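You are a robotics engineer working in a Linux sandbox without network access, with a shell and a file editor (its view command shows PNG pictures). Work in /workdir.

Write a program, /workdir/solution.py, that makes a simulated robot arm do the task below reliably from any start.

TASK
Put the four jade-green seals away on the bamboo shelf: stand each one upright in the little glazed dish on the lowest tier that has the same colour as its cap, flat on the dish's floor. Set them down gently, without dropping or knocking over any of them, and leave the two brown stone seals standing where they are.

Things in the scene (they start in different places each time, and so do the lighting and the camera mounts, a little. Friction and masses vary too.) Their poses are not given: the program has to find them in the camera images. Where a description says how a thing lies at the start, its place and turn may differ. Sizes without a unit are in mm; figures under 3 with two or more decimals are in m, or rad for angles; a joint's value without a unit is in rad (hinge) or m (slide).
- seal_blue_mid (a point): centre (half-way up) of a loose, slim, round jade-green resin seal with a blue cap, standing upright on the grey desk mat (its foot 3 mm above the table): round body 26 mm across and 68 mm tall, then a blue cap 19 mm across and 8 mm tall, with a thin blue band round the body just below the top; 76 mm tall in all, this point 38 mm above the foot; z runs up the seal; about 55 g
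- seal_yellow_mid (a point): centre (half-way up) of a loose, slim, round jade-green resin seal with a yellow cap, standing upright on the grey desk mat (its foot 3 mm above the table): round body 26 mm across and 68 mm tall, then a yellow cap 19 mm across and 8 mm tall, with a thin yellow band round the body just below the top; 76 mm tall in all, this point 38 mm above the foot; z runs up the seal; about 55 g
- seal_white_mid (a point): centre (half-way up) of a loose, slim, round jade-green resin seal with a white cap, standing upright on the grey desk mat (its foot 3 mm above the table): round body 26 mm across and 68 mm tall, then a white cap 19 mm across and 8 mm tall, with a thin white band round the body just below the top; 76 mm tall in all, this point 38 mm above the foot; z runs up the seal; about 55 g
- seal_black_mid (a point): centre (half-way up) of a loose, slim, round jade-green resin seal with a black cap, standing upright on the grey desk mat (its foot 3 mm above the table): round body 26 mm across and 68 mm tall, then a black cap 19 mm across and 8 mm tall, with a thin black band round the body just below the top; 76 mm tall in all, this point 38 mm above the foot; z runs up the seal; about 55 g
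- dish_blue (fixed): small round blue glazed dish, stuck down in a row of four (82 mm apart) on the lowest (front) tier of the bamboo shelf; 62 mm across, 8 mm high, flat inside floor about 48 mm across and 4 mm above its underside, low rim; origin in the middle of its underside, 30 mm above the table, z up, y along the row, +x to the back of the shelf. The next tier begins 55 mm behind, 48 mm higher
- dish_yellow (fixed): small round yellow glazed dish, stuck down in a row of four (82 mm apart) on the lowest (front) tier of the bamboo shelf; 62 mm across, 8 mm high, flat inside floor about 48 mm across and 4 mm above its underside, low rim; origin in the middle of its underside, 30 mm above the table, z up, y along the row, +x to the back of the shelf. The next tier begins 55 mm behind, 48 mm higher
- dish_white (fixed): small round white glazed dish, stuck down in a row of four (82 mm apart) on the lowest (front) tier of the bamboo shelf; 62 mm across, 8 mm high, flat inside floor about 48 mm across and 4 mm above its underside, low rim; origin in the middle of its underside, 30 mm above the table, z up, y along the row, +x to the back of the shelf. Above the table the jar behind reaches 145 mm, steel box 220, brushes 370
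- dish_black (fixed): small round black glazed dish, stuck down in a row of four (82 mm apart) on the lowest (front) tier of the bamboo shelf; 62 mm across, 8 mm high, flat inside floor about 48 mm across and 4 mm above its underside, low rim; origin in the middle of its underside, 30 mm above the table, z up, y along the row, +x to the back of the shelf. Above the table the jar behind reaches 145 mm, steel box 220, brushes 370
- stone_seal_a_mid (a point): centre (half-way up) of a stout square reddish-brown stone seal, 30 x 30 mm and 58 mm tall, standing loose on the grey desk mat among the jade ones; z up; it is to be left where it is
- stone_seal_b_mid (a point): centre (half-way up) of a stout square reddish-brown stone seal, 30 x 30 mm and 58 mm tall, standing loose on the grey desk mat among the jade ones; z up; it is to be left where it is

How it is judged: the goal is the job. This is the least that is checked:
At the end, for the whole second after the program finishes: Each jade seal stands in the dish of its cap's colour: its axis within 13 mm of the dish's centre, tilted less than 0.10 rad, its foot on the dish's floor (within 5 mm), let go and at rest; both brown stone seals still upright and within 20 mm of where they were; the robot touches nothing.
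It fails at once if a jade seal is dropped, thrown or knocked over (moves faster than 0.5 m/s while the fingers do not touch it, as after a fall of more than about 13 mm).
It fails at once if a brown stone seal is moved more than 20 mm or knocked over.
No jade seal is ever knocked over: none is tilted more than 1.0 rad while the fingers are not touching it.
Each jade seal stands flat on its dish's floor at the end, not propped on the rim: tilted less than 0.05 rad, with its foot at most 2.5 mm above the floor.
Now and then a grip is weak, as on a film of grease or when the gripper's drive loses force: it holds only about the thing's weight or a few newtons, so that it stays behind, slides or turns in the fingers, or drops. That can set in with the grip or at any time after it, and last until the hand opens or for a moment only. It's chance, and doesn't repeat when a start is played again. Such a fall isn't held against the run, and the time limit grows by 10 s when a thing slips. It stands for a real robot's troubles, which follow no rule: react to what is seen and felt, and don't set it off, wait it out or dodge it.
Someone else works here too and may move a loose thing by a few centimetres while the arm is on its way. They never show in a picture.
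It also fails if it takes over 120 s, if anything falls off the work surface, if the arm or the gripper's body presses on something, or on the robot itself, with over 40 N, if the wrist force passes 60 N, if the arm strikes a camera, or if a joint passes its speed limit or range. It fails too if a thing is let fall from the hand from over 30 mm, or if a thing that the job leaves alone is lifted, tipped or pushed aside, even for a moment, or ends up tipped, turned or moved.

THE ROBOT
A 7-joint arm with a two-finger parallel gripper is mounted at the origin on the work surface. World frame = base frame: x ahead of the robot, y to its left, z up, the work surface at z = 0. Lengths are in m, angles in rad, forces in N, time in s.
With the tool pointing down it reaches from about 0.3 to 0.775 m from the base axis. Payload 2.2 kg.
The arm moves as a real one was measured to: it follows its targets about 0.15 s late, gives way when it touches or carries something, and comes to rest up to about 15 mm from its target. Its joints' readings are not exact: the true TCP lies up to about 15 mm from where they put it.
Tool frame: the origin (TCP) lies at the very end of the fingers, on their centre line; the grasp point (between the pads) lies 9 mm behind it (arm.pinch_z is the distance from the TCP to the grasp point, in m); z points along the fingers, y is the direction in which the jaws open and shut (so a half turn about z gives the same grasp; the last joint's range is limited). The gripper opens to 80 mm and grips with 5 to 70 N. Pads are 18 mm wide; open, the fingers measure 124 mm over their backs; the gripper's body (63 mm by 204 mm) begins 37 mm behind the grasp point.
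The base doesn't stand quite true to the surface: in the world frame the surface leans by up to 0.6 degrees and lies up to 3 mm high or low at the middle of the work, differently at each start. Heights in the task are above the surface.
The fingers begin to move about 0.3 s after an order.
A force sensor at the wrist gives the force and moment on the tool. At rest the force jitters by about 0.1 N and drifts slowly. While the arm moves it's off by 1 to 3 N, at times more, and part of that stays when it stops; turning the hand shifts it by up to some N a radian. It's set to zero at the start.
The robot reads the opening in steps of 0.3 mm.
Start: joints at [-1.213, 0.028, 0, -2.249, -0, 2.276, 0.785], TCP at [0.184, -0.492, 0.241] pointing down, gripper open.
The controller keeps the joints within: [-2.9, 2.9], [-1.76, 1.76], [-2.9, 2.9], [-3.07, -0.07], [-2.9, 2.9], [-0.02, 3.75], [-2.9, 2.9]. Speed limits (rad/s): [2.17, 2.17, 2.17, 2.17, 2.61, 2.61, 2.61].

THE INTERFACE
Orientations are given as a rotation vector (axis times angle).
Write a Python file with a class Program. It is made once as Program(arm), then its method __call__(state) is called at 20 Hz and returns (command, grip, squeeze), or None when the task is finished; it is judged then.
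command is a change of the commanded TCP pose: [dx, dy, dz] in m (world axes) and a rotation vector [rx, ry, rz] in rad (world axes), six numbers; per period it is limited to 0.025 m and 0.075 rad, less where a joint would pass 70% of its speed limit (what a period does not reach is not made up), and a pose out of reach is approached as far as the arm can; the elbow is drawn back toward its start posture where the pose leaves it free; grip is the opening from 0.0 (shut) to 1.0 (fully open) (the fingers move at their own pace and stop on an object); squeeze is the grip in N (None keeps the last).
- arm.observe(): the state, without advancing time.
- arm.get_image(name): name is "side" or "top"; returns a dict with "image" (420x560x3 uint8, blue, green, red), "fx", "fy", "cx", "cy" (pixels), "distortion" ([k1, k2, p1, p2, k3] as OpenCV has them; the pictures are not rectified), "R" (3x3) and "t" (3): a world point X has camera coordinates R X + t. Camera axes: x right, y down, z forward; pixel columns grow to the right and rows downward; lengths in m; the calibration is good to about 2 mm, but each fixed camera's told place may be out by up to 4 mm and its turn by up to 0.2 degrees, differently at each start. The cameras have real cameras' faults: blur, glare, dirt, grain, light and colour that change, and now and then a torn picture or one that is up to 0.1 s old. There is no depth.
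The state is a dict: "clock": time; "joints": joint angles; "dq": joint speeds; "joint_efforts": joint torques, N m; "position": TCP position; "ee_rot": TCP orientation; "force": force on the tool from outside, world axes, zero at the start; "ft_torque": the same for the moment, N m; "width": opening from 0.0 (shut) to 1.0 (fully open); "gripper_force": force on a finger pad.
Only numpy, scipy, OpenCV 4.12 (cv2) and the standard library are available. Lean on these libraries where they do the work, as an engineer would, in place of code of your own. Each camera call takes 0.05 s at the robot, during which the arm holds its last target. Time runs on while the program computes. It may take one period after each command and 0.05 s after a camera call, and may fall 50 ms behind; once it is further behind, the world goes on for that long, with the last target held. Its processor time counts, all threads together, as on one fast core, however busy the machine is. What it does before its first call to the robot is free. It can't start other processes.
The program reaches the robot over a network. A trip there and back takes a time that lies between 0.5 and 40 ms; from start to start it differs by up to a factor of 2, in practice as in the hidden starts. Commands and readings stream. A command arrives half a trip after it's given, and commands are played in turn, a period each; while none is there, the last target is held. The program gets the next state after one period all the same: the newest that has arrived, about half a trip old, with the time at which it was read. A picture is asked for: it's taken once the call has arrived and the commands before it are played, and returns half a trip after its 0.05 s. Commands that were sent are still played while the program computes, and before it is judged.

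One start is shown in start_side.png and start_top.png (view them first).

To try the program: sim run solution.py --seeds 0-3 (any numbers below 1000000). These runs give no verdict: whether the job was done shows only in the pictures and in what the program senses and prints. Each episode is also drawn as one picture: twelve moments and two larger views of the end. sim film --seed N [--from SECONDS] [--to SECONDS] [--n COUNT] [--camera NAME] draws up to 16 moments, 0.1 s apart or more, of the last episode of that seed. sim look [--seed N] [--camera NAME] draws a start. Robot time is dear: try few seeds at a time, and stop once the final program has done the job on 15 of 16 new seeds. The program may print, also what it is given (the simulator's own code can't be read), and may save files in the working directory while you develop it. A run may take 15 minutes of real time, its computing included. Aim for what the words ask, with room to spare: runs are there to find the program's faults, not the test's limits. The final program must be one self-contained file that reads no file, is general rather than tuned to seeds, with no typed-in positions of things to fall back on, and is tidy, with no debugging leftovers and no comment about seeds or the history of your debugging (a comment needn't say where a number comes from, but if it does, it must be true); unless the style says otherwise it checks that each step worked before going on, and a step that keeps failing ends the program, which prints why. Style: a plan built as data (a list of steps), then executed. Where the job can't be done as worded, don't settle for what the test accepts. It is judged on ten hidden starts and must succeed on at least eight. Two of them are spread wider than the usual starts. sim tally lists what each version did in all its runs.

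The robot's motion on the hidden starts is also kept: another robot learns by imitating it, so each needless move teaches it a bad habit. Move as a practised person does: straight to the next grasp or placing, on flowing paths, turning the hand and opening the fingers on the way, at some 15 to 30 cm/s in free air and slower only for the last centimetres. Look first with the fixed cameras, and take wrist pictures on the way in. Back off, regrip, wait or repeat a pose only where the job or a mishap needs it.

View /workdir/start_side.png

View /workdir/start_top.png

```bash
cd /workdir; ls -la; sim --help; sim run --help; sim look --help; sim film --help; nproc; python3 -c "import cv2, scipy; print(cv2.__version__, scipy.__version__)"
```

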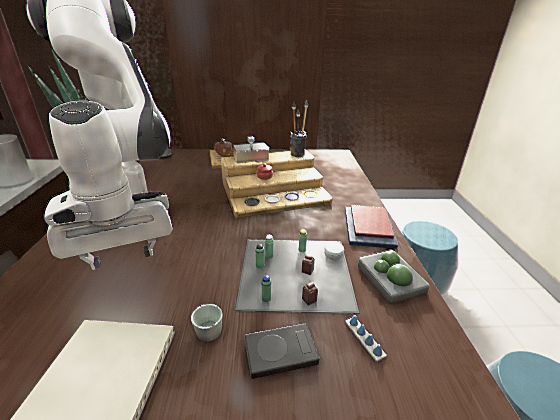

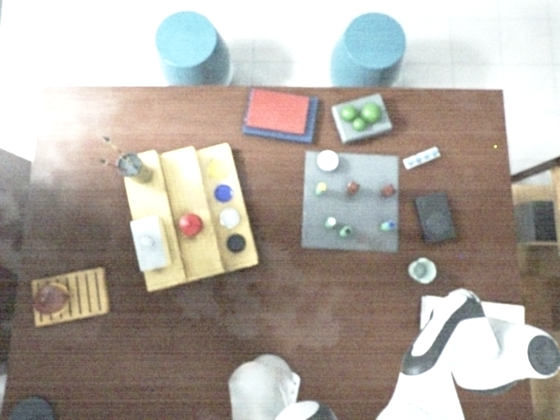

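```text
total 696
drwxr-xr-x  3 agent agent   4096 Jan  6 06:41 .
drwxr-xr-x 23 root  root    4096 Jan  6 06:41 ..
drwxr-xr-x  2 agent agent   4096 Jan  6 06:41 pics
-rw-r--r--  1 agent agent 397549 Jan  1  1970 start_side.png
-rw-r--r--  1 agent agent 295747 Jan  1  1970 start_top.png
usage: sim [-h] {run,look,film,tally} ...

positional arguments:
  {run,look,film,tally}

options:
  -h, --help            show this help message and exit
usage: sim run [-h] [--seeds SEEDS] [--film] program

positional arguments:
  program

options:
  -h, --help     show this help message and exit
  --seeds SEEDS
  --film
usage: sim look [-h] [--seed SEED] [--camera CAMERA]

options:
  -h, --help       show this help message and exit
  --seed SEED
  --camera CAMERA
usage: sim film [-h] [--seed SEED] [--from START] [--to STOP] [--n N]
                [--camera CAMERA]

options:
  -h, --help       show this help message and exit
  --seed SEED
  --from START
  --to STOP
  --n N
  --camera CAMERA
4
4.12.0 1.16.1
```

```bash
cd /workdir; mkdir -p data; cat > cap.py <<'E'
import pickle, numpy as np, time, os
class Program:
    def __init__(s, arm):
        s.arm=arm
    def __call__(s, st):
        d={'st':st,'side':[],'top':[]}
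        for i in range(4):
            for n in ('side','top'): d[n].append(s.arm.get_image(n))
        k=len([f for f in os.listdir('data') if f.startswith('cap')])
        nm='data/cap_%.5f.pkl'%d['top'][0]['t'][0]
        pickle.dump(d,open(nm,'wb'))
        print(nm, st, s.arm.pinch_z, [a for a in dir(s.arm) if a[0]!='_'])
        for n in ('side','top'):
            c=d[n][0]; print(n,{k:v for k,v in c.items() if k!='image'}, -np.array(c['R']).T@c['t'])
        return None
E
sim run cap.py --seeds 0-7 | cut -c1-900 | head -150; ls pics data
```

```text
seed 0: ran (1.76 s)
  peaks (forces smoothed over 0.04 s; joint_speed as a share of its limit): {'wrist_N': 0.06, 'joint_speed': 0.0}
  printed:
    data/cap_-0.01839.pkl {'clock': 0.0, 'joints': array([-1.21310579e+00,  3.12670186e-02,  1.10864037e-04, -2.24810270e+00,
           -1.49551660e-07,  2.27635355e+00,  7.85410676e-01]), 'dq': array([-0.000853  , -0.00028506, -0.00028221,  0.00029776,  0.00053988,
            0.0013392 ,  0.0002834 ]), 'joint_efforts': array([-1.06796482e-01, -3.00862632e+01,  1.23233513e-02,  2.13307249e+01,
            4.68816921e-01,  2.41701481e+00, -2.89106117e-02]), 'position': array([ 0.18383957, -0.49168712,  0.23955505]), 'ee_rot': array([-2.57985897,  1.78972086,  0.00388767]), 'force': array([0., 0., 0.]), 'ft_torque': array([-0.00373422, -0.00241543, -0.00561686]), 'gripper_force': 0.0, 'width': 1.0017391304347827} 0.0088 ['PlanningError', 'get_image', 'observe', 'pinch_z']
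    side {'fx': 320.55625000000003, 'fy': 320.6525, 'cx': 281.67, 'cy': 203.83875, 'distortion': array([-0.0326 ,  0.03686, -0.00016, -0.00024, -0.01284]), 'R': array([[ 0.99812926, -0.06048535,  0.00891631],
           [-0.02231294, -0.49615459, -0.86794744],
           [ 0.05692197,  0.86612479, -0.49657602]]), 't': array([-0.5277832 ,  0.06627267,  1.16373268])} [ 0.46203264 -1.00697938  0.64010882]
    top {'fx': 381.5233333333333, 'fy': 381.5233333333333, 'cx': 279.5, 'cy': 209.5, 'distortion': array([-0.05,  0.06,  0.  ,  0.  ,  0.  ]), 'R': array([[-0.00588328, -0.99997617, -0.00361115],
           [-0.98525364,  0.00641411, -0.17097987],
           [ 0.17099896,  0.00255197, -0.9852679 ]]), 't': array([-0.01838565,  0.52815846,  1.12446495])} [ 0.32797954 -0.02464248  1.1981373 ]
seed 1: ran (1.79 s)
  peaks (forces smoothed over 0.04 s; joint_speed as a share of its limit): {'wrist_N': 0.09, 'joint_speed': 0.0}
  printed:
    data/cap_0.00178.pkl {'clock': 0.0, 'joints': array([-1.21309888e+00,  3.12684483e-02,  1.01332032e-04, -2.24811169e+00,
            1.92806035e-06,  2.27637166e+00,  7.85397132e-01]), 'dq': array([-7.24509648e-04, -3.13248129e-05,  7.18498278e-04,  7.74152558e-04,
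            4.25406531e-04,  8.51539625e-04,  1.71206910e-04]), 'joint_efforts': array([ 1.92534826e-01, -3.00917442e+01,  3.20279716e-01,  2.13668189e+01,
            5.14482787e-01,  2.43298697e+00, -2.98432050e-02]), 'position': array([ 0.18383853, -0.49168771,  0.239552  ]), 'ee_rot': array([-2.57987027,  1.78971041,  0.00387659]), 'force': array([0., 0., 0.]), 'ft_torque': array([ 0.00554278, -0.01268162,  0.00375199]), 'gripper_force': 0.0, 'width': 1.0017391304347827} 0.0088 ['PlanningError', 'get_image', 'observe', 'pinch_z']
    side {'fx': 320.55625000000003, 'fy': 320.6525, 'cx': 281.67, 'cy': 203.83875, 'distortion': array([-0.0326 ,  0.03686, -0.00016, -0.00024, -0.01284]), 'R': array([[ 0.99649735, -0.07734946, -0.03178183],
           [-0.06694328, -0.51009547, -0.85750872],
           [ 0.05011607,  0.85663275, -0.51348681]]), 't': array([-0.52079324,  0.09124833,  1.1612515 ])} [ 0.46688019 -0.98850379  0.65798181]
    top {'fx': 381.5233333333333, 'fy': 381.5233333333333, 'cx': 279.5, 'cy': 209.5, 'distortion': array([-0.05,  0.06,  0.  ,  0.  ,  0.  ]), 'R': array([[-0.01996082, -0.99979809, -0.00231275],
           [-0.98503047,  0.02006203, -0.17120891],
           [ 0.17122074, -0.00113934, -0.98523203]]), 't': array([0.00177868, 0.52697141, 1.14636119])} [ 0.32283759 -0.0074877   1.21965808]
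seed 2: ran (1.78 s)
  peaks (forces smoothed over 0.04 s; joint_speed as a share of its limit): {'wrist_N': 0.07, 'joint_speed': 0.0}
  printed:
    data/cap_-0.02924.pkl {'clock': 0.0, 'joints': array([-1.21308954e+00,  3.12746866e-02,  1.05801995e-04, -2.24810271e+00,
           -5.53561562e-06,  2.27637750e+00,  7.85401603e-01]), 'dq': array([ 5.07153132e-04, -1.58741732e-04, -1.02201117e-04, -1.41318900e-03,
           -9.49583090e-05,  7.40045045e-04,  4.89847461e-04]), 'joint_efforts': array([ -0.17651251, -30.06817606,  -0.1108119 ,  21.33624334,
             0.48521373,   2.42196112,  -0.08969447]), 'position': array([ 0.18384609, -0.49168952,  0.23955311]), 'ee_rot': array([-2.57989074,  1.78969749,  0.00387052]), 'force': array([0., 0., 0.]), 'ft_torque': array([ 0.00139593,  0.00728265, -0.00396641]), 'gripper_force': 0.0, 'width': 1.0017391304347827} 0.0088 ['PlanningError', 'get_image', 'observe', 'pinch_z']
    side {'fx': 320.55625000000003, 'fy': 320.6525, 'cx': 281.67, 'cy': 203.83875, 'distortion': array([-0.0326 ,  0.03686, -0.00016, -0.00024, -0.01284]), 'R': array([[ 0.99726368, -0.07286447,  0.01248666],
           [-0.02792979, -0.5277447 , -0.84894373],
           [ 0.0684476 ,  0.846272  , -0.52833572]]), 't': array([-0.53529873,  0.05950517,  1.16185413])} [ 0.45596982 -0.99084534  0.67104967]
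    top {'fx': 381.5233333333333, 'fy': 381.5233333333333, 'cx': 279.5, 'cy': 209.5, 'distortion': array([-0.05,  0.06,  0.  ,  0.  ,  0.  ]), 'R': array([[ 0.01469163, -0.99966816,  0.02115952],
           [-0.98431806, -0.01817999, -0.17546352],
           [ 0.17578998, -0.01824985, -0.98425852]]), 't': array([-0.02924236,  0.52940181,  1.14489304])} [0.32026866 0.00128599 1.22038018]
seed 3: ran (1.81 s)
  peaks (forces smoothed over 0.04 s; joint_speed as a share of its limit): {'wrist_N': 0.09, 'joint_speed': 0.0}
  printed:
    data/cap_-0.00528.pkl {'clock': 0.0, 'joints': array([-1.21309602e+00,  3.12637651e-02,  9.88545790e-05, -2.24810580e+00,
            1.11864890e-05,  2.27636750e+00,  7.85403867e-01]), 'dq': array([ 5.31001959e-05, -4.07671525e-04, -1.64997371e-04, -5.94904682e-04,
            2.83095958e-04, -6.33344613e-04, -2.12686514e-04]), 'joint_efforts': array([-2.95852690e-01, -3.01870500e+01, -2.51991859e-01,  2.12119532e+01,
            4.83001621e-01,  2.44271720e+00, -1.77485746e-02]), 'position': array([ 0.18384034, -0.49168908,  0.23955664]), 'ee_rot': array([-2.57985752,  1.78972519,  0.00386211]), 'force': array([0., 0., 0.]), 'ft_torque': array([-0.00368896, -0.00512832, -0.00784209]), 'gripper_force': 0.0, 'width': 1.0017391304347827} 0.0088 ['PlanningError', 'get_image', 'observe', 'pinch_z']
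    side {'fx': 320.55625000000003, 'fy': 320.6525, 'cx': 281.67, 'cy': 203.83875, 'distortion': array([-0.0326 ,  0.03686, -0.00016, -0.00024, -0.01284]), 'R': array([[ 0.99751221, -0.06804915,  0.01840403],
           [-0.01828011, -0.5018407 , -0.86476687],
           [ 0.06808255,  0.86227909, -0.50183617]]), 't': array([-0.51271569,  0.06516309,  1.13781729])} [ 0.43516585 -0.98330443  0.6367848 ]
    top {'fx': 381.5233333333333, 'fy': 381.5233333333333, 'cx': 279.5, 'cy': 209.5, 'distortion': array([-0.05,  0.06,  0.  ,  0.  ,  0.  ]), 'R': array([[ 0.02320665, -0.99967455, -0.01059443],
           [-0.98768684, -0.02128581, -0.15498912],
           [ 0.15471317,  0.01406076, -0.98785937]]), 't': array([-0.00527783,  0.50818344,  1.15363438])} [ 0.32356614 -0.01067999  1.21833552]
seed 4: ran (1.79 s)
  peaks (forces smoothed over 0.04 s; joint_speed as a share of its limit): {'wrist_N': 0.07, 'joint_speed': 0.0}
  printed:
    data/cap_-0.00884.pkl {'clock': 0.0, 'joints': array([-1.21309678e+00,  3.12663059e-02,  1.03763533e-04, -2.24810106e+00,
            3.23685636e-06,  2.27636743e+00,  7.85388942e-01]), 'dq': array([-2.58470951e-04, -5.26203727e-04, -2.61153198e-04,  6.41375611e-05,
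            2.32968321e-04, -2.52998154e-04, -1.53687465e-04]), 'joint_efforts': array([  0.15215091, -30.23212113,   0.19483471,  21.28843459,
             0.45256086,   2.48574322,  -0.10328421]), 'position': array([ 0.18384216, -0.49169019,  0.23955735]), 'ee_rot': array([-2.57988417,  1.78969737,  0.00386463]), 'force': array([0., 0., 0.]), 'ft_torque': array([ 0.01456604, -0.01046193,  0.01564226]), 'gripper_force': 0.0, 'width': 1.0017391304347827} 0.0088 ['PlanningError', 'get_image', 'observe', 'pinch_z']
    side {'fx': 320.55625000000003, 'fy': 320.6525, 'cx': 281.67, 'cy': 203.83875, 'distortion': array([-0.0326 ,  0.03686, -0.00016, -0.00024, -0.01284]), 'R': array([[ 0.99978841, -0.0201981 , -0.0038948 ],
           [-0.01371975, -0.51369381, -0.85786388],
           [ 0.01532648,  0.8577358 , -0.51386224]]), 't': array([-0.49887499,  0.06608472,  1.21016109])} [ 0.48112858 -1.0141275   0.67660476]
    top {'fx': 381.5233333333333, 'fy': 381.5233333333333, 'cx': 279.5, 'cy': 209.5, 'distortion': array([-0.05,  0.06,  0.  ,  0.  ,  0.  ]), 'R': array([[ 0.01307168, -0.99984798, -0.01153856],
           [-0.98444668, -0.01084675, -0.17534844],
           [ 0.17519663,  0.0136512 , -0.98443882]]), 't': array([-0.00884218,  0.53047389,  1.15158773])} [ 0.32058456 -0.01880747  1.22658341]
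seed 5: ran (1.82 s)
  peaks (forces smoothed over 0.04 s; joint_speed as a share of its limit): {'wrist_N': 0.04, 'joint_speed': 0.0}
  printed:
    data/cap_-0.01103.pkl {'clock': 0.0, 'joints': array([-1.21309575e+00,  3.12706132e-02,  1.02001580e-04, -2.24811346e+00,
            4.63266043e-06,  2.27635934e+00,  7.85386616e-01]), 'dq': array([-0.00042822, -0.00086745,  0.00019596, -0.00036232,  0.00027228,
           -0.0010244 , -0.00024497]), 'joint_efforts': array([-9.87809912e-02, -3.00789071e+01, -1.74393254e-02,  2.12830919e+01,
            4.48560955e-01,  2.41199999e+00, -6.05176653e-03]), 'position': array([ 0.18383941, -0.49168351,  0.23954902]), 'ee_rot': array([-2.57987246,  1.78968793,  0.00389568]), 'force': array([0., 0., 0.]), 'ft_torque': array([-0.001231  ,  0.00329499,  0.0052819 ]), 'gripper_force': 0.0, 'width': 1.0017391304347827} 0.0088 ['PlanningError', 'get_image', 'observe', 'pinch_z']
    side {'fx': 320.55625000000003, 'fy': 320.6525, 'cx': 281.67, 'cy': 203.83875, 'distortion': array([-0.0326 ,  0.03686, -0.00016, -0.00024, -0.01284]), 'R': array([[ 0.99625529, -0.08331413, -0.02311186],
           [-0.06113268, -0.48974837, -0.86971796],
           [ 0.0611408 ,  0.86787401, -0.49300762]]), 't': array([-0.51205569,  0.10585312,  1.16007731])} [ 0.44568121 -0.99762102  0.65215476]
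    top {'fx': 381.5233333333333, 'fy': 381.5233333333333, 'cx': 279.5, 'cy': 209.5, 'distortion': array([-0.05,  0.06,  0.  ,  0.  ,  0.  ]), 'R': array([[-0.01471514, -0.99985939,  0.00804182],
           [-0.98595585,  0.01317148, -0.16648597],
           [ 0.16635664, -0.01037874, -0.98601103]]), 't': array([-0.01103254,  0.51867475,  1.13821194])} [ 0.32187895 -0.00604949  1.20873031]
seed 6: ran (1.77 s)
  peaks (forces smoothed over 0.04 s; joint_speed as a share of its limit): {'wrist_N': 0.07, 'joint_speed': 0.0}
  printed:
    data/cap_-0.02915.pkl {'clock': 0.0, 'joints': array([-1.21310607e+00,  3.12632840e-02,  1.01722453e-04, -2.24810813e+00,
           -7.98365743e-06,  2.27637639e+00,  7.85398684e-01]), 'dq': array([ 5.79549159e-05, -5.61417369e-04, -1.48205295e-04,  2.66030958e-04,
            2.42874029e-04, -6.84732858e-04,  2.17275456e-04]), 'joint_efforts': array([  0.19366839, -30.05752782,   0.23978207,  21.32875391,
             0.41915067,   2.44725152,  -0.0691086 ]), 'position': array([ 0.18383521, -0.49169212,  0.23955666]), 'ee_rot': array([-2.57987994,  1.78972076,  0.00386599]), 'force': array([0., 0., 0.]), 'ft_torque': array([0.00640824, 0.00233203, 0.00297218]), 'gripper_force': 0.0, 'width': 1.0017391304347827} 0.0088 ['PlanningError', 'get_image', 'observe', 'pinch_z']
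    side {'fx': 320.55625000000003, 'fy': 320.6525, 'cx': 281.67, 'cy': 203.83875, 'distortion': array([-0.0326 ,  0.03686, -0.00016, -0.00024, -0.01284]), 'R': array([[ 9.99283579e-01, -3.26426737e-02,  1.91516083e-02],
           [ 4.63140798e-04, -4.95453699e-01, -8.68634225e-01],
           [ 3.78432788e-02,  8.68020788e-01, -4.95083628e-01]]), 't': array([-0.51262599,  0.0709862 ,  1.18003338])} [ 0.46756953 -1.00585661  0.65569386]
    top {'fx': 381.5233333333333, 'fy': 381.5233333333333, 'cx': 279.5, 'cy': 209.5, 'distortion': array([-0.05,  0.06,  0.  ,  0.  ,  0.  ]), 'R': array([[ 1.18609940e-02, -9.99929519e-01,  5.23621858e-04],
           [-9.89010955e-01, -1.18086514e-02, -1.47369900e-01],
           [ 1.47365696e-01,  1.23008575e-03, -9.89081310e-01]]), 't': array([-0.02915045,  0.53303045,  1.14797141])} [ 0.35834711 -0.02426613  1.21400497]
seed 7: ran (1.77 s)
  peaks (forces smoothed over 0.04 s; joint_speed as a share of its limit): {'wrist_N': 0.09, 'joint_speed': 0.0}
  printed:
    data/cap_-0.01124.pkl {'clock': 0.0, 'joints': array([-1.21310362e+00,  3.12750826e-02,  1.00361108e-04, -2.24811659e+00,
            3.46557777e-06,  2.27636146e+00,  7.85398317e-01]), 'dq': array([ 1.96760016e-05,  1.68165757e-04,  4.98570587e-04, -7.01044334e-04,
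            1.79141465e-04, -1.22175362e-04, -4.01561163e-04]), 'joint_efforts': array([-1.53404061e-01, -3.01048538e+01, -2.34745756e-01,  2.13991543e+01,
            4.55106957e-01,  2.35792868e+00, -2.47242085e-02]), 'position': array([ 0.18383418, -0.49168415,  0.2395455 ]), 'ee_rot': array([-2.57985222,  1.78971297,  0.0039036 ]), 'force': array([0., 0., 0.]), 'ft_torque': array([-0.00782237,  0.00523852,  0.01419149]), 'gripper_force': 0.0, 'width': 1.0017391304347827} 0.0088 ['PlanningError', 'get_image', 'observe', 'pinch_z']
    side {'fx': 320.55625000000003, 'fy': 320.6525, 'cx': 281.67, 'cy': 203.83875, 'distortion': array([-0.0326 ,  0.03686, -0.00016, -0.00024, -0.01284]), 'R': array([[ 0.99700203, -0.0743833 , -0.02130924],
           [-0.05605235, -0.50446927, -0.86160831],
           [ 0.05333941,  0.86021967, -0.50712624]]), 't': array([-0.50103852,  0.07756564,  1.1810776 ])} [ 0.44088618 -1.01412559  0.6551099 ]
    top {'fx': 381.5233333333333, 'fy': 381.5233333333333, 'cx': 279.5, 'cy': 209.5, 'distortion': array([-0.05,  0.06,  0.  ,  0.  ,  0.  ]), 'R': array([[ 0.02863565, -0.99939469, -0.01975475],
           [-0.98206763, -0.02444404, -0.1869376 ],
           [ 0.18634156,  0.02475358, -0.98217314]]), 't': array([-0.01124234,  0.52300138,  1.12447079])} [ 0.30440902 -0.02628595  1.20197154]
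8 run
data:
cap_-0.00528.pkl
cap_-0.00884.pkl
cap_-0.01103.pkl
cap_-0.01124.pkl
cap_-0.01839.pkl
cap_-0.02915.pkl
cap_-0.02924.pkl
cap_0.00178.pkl

pics:
```

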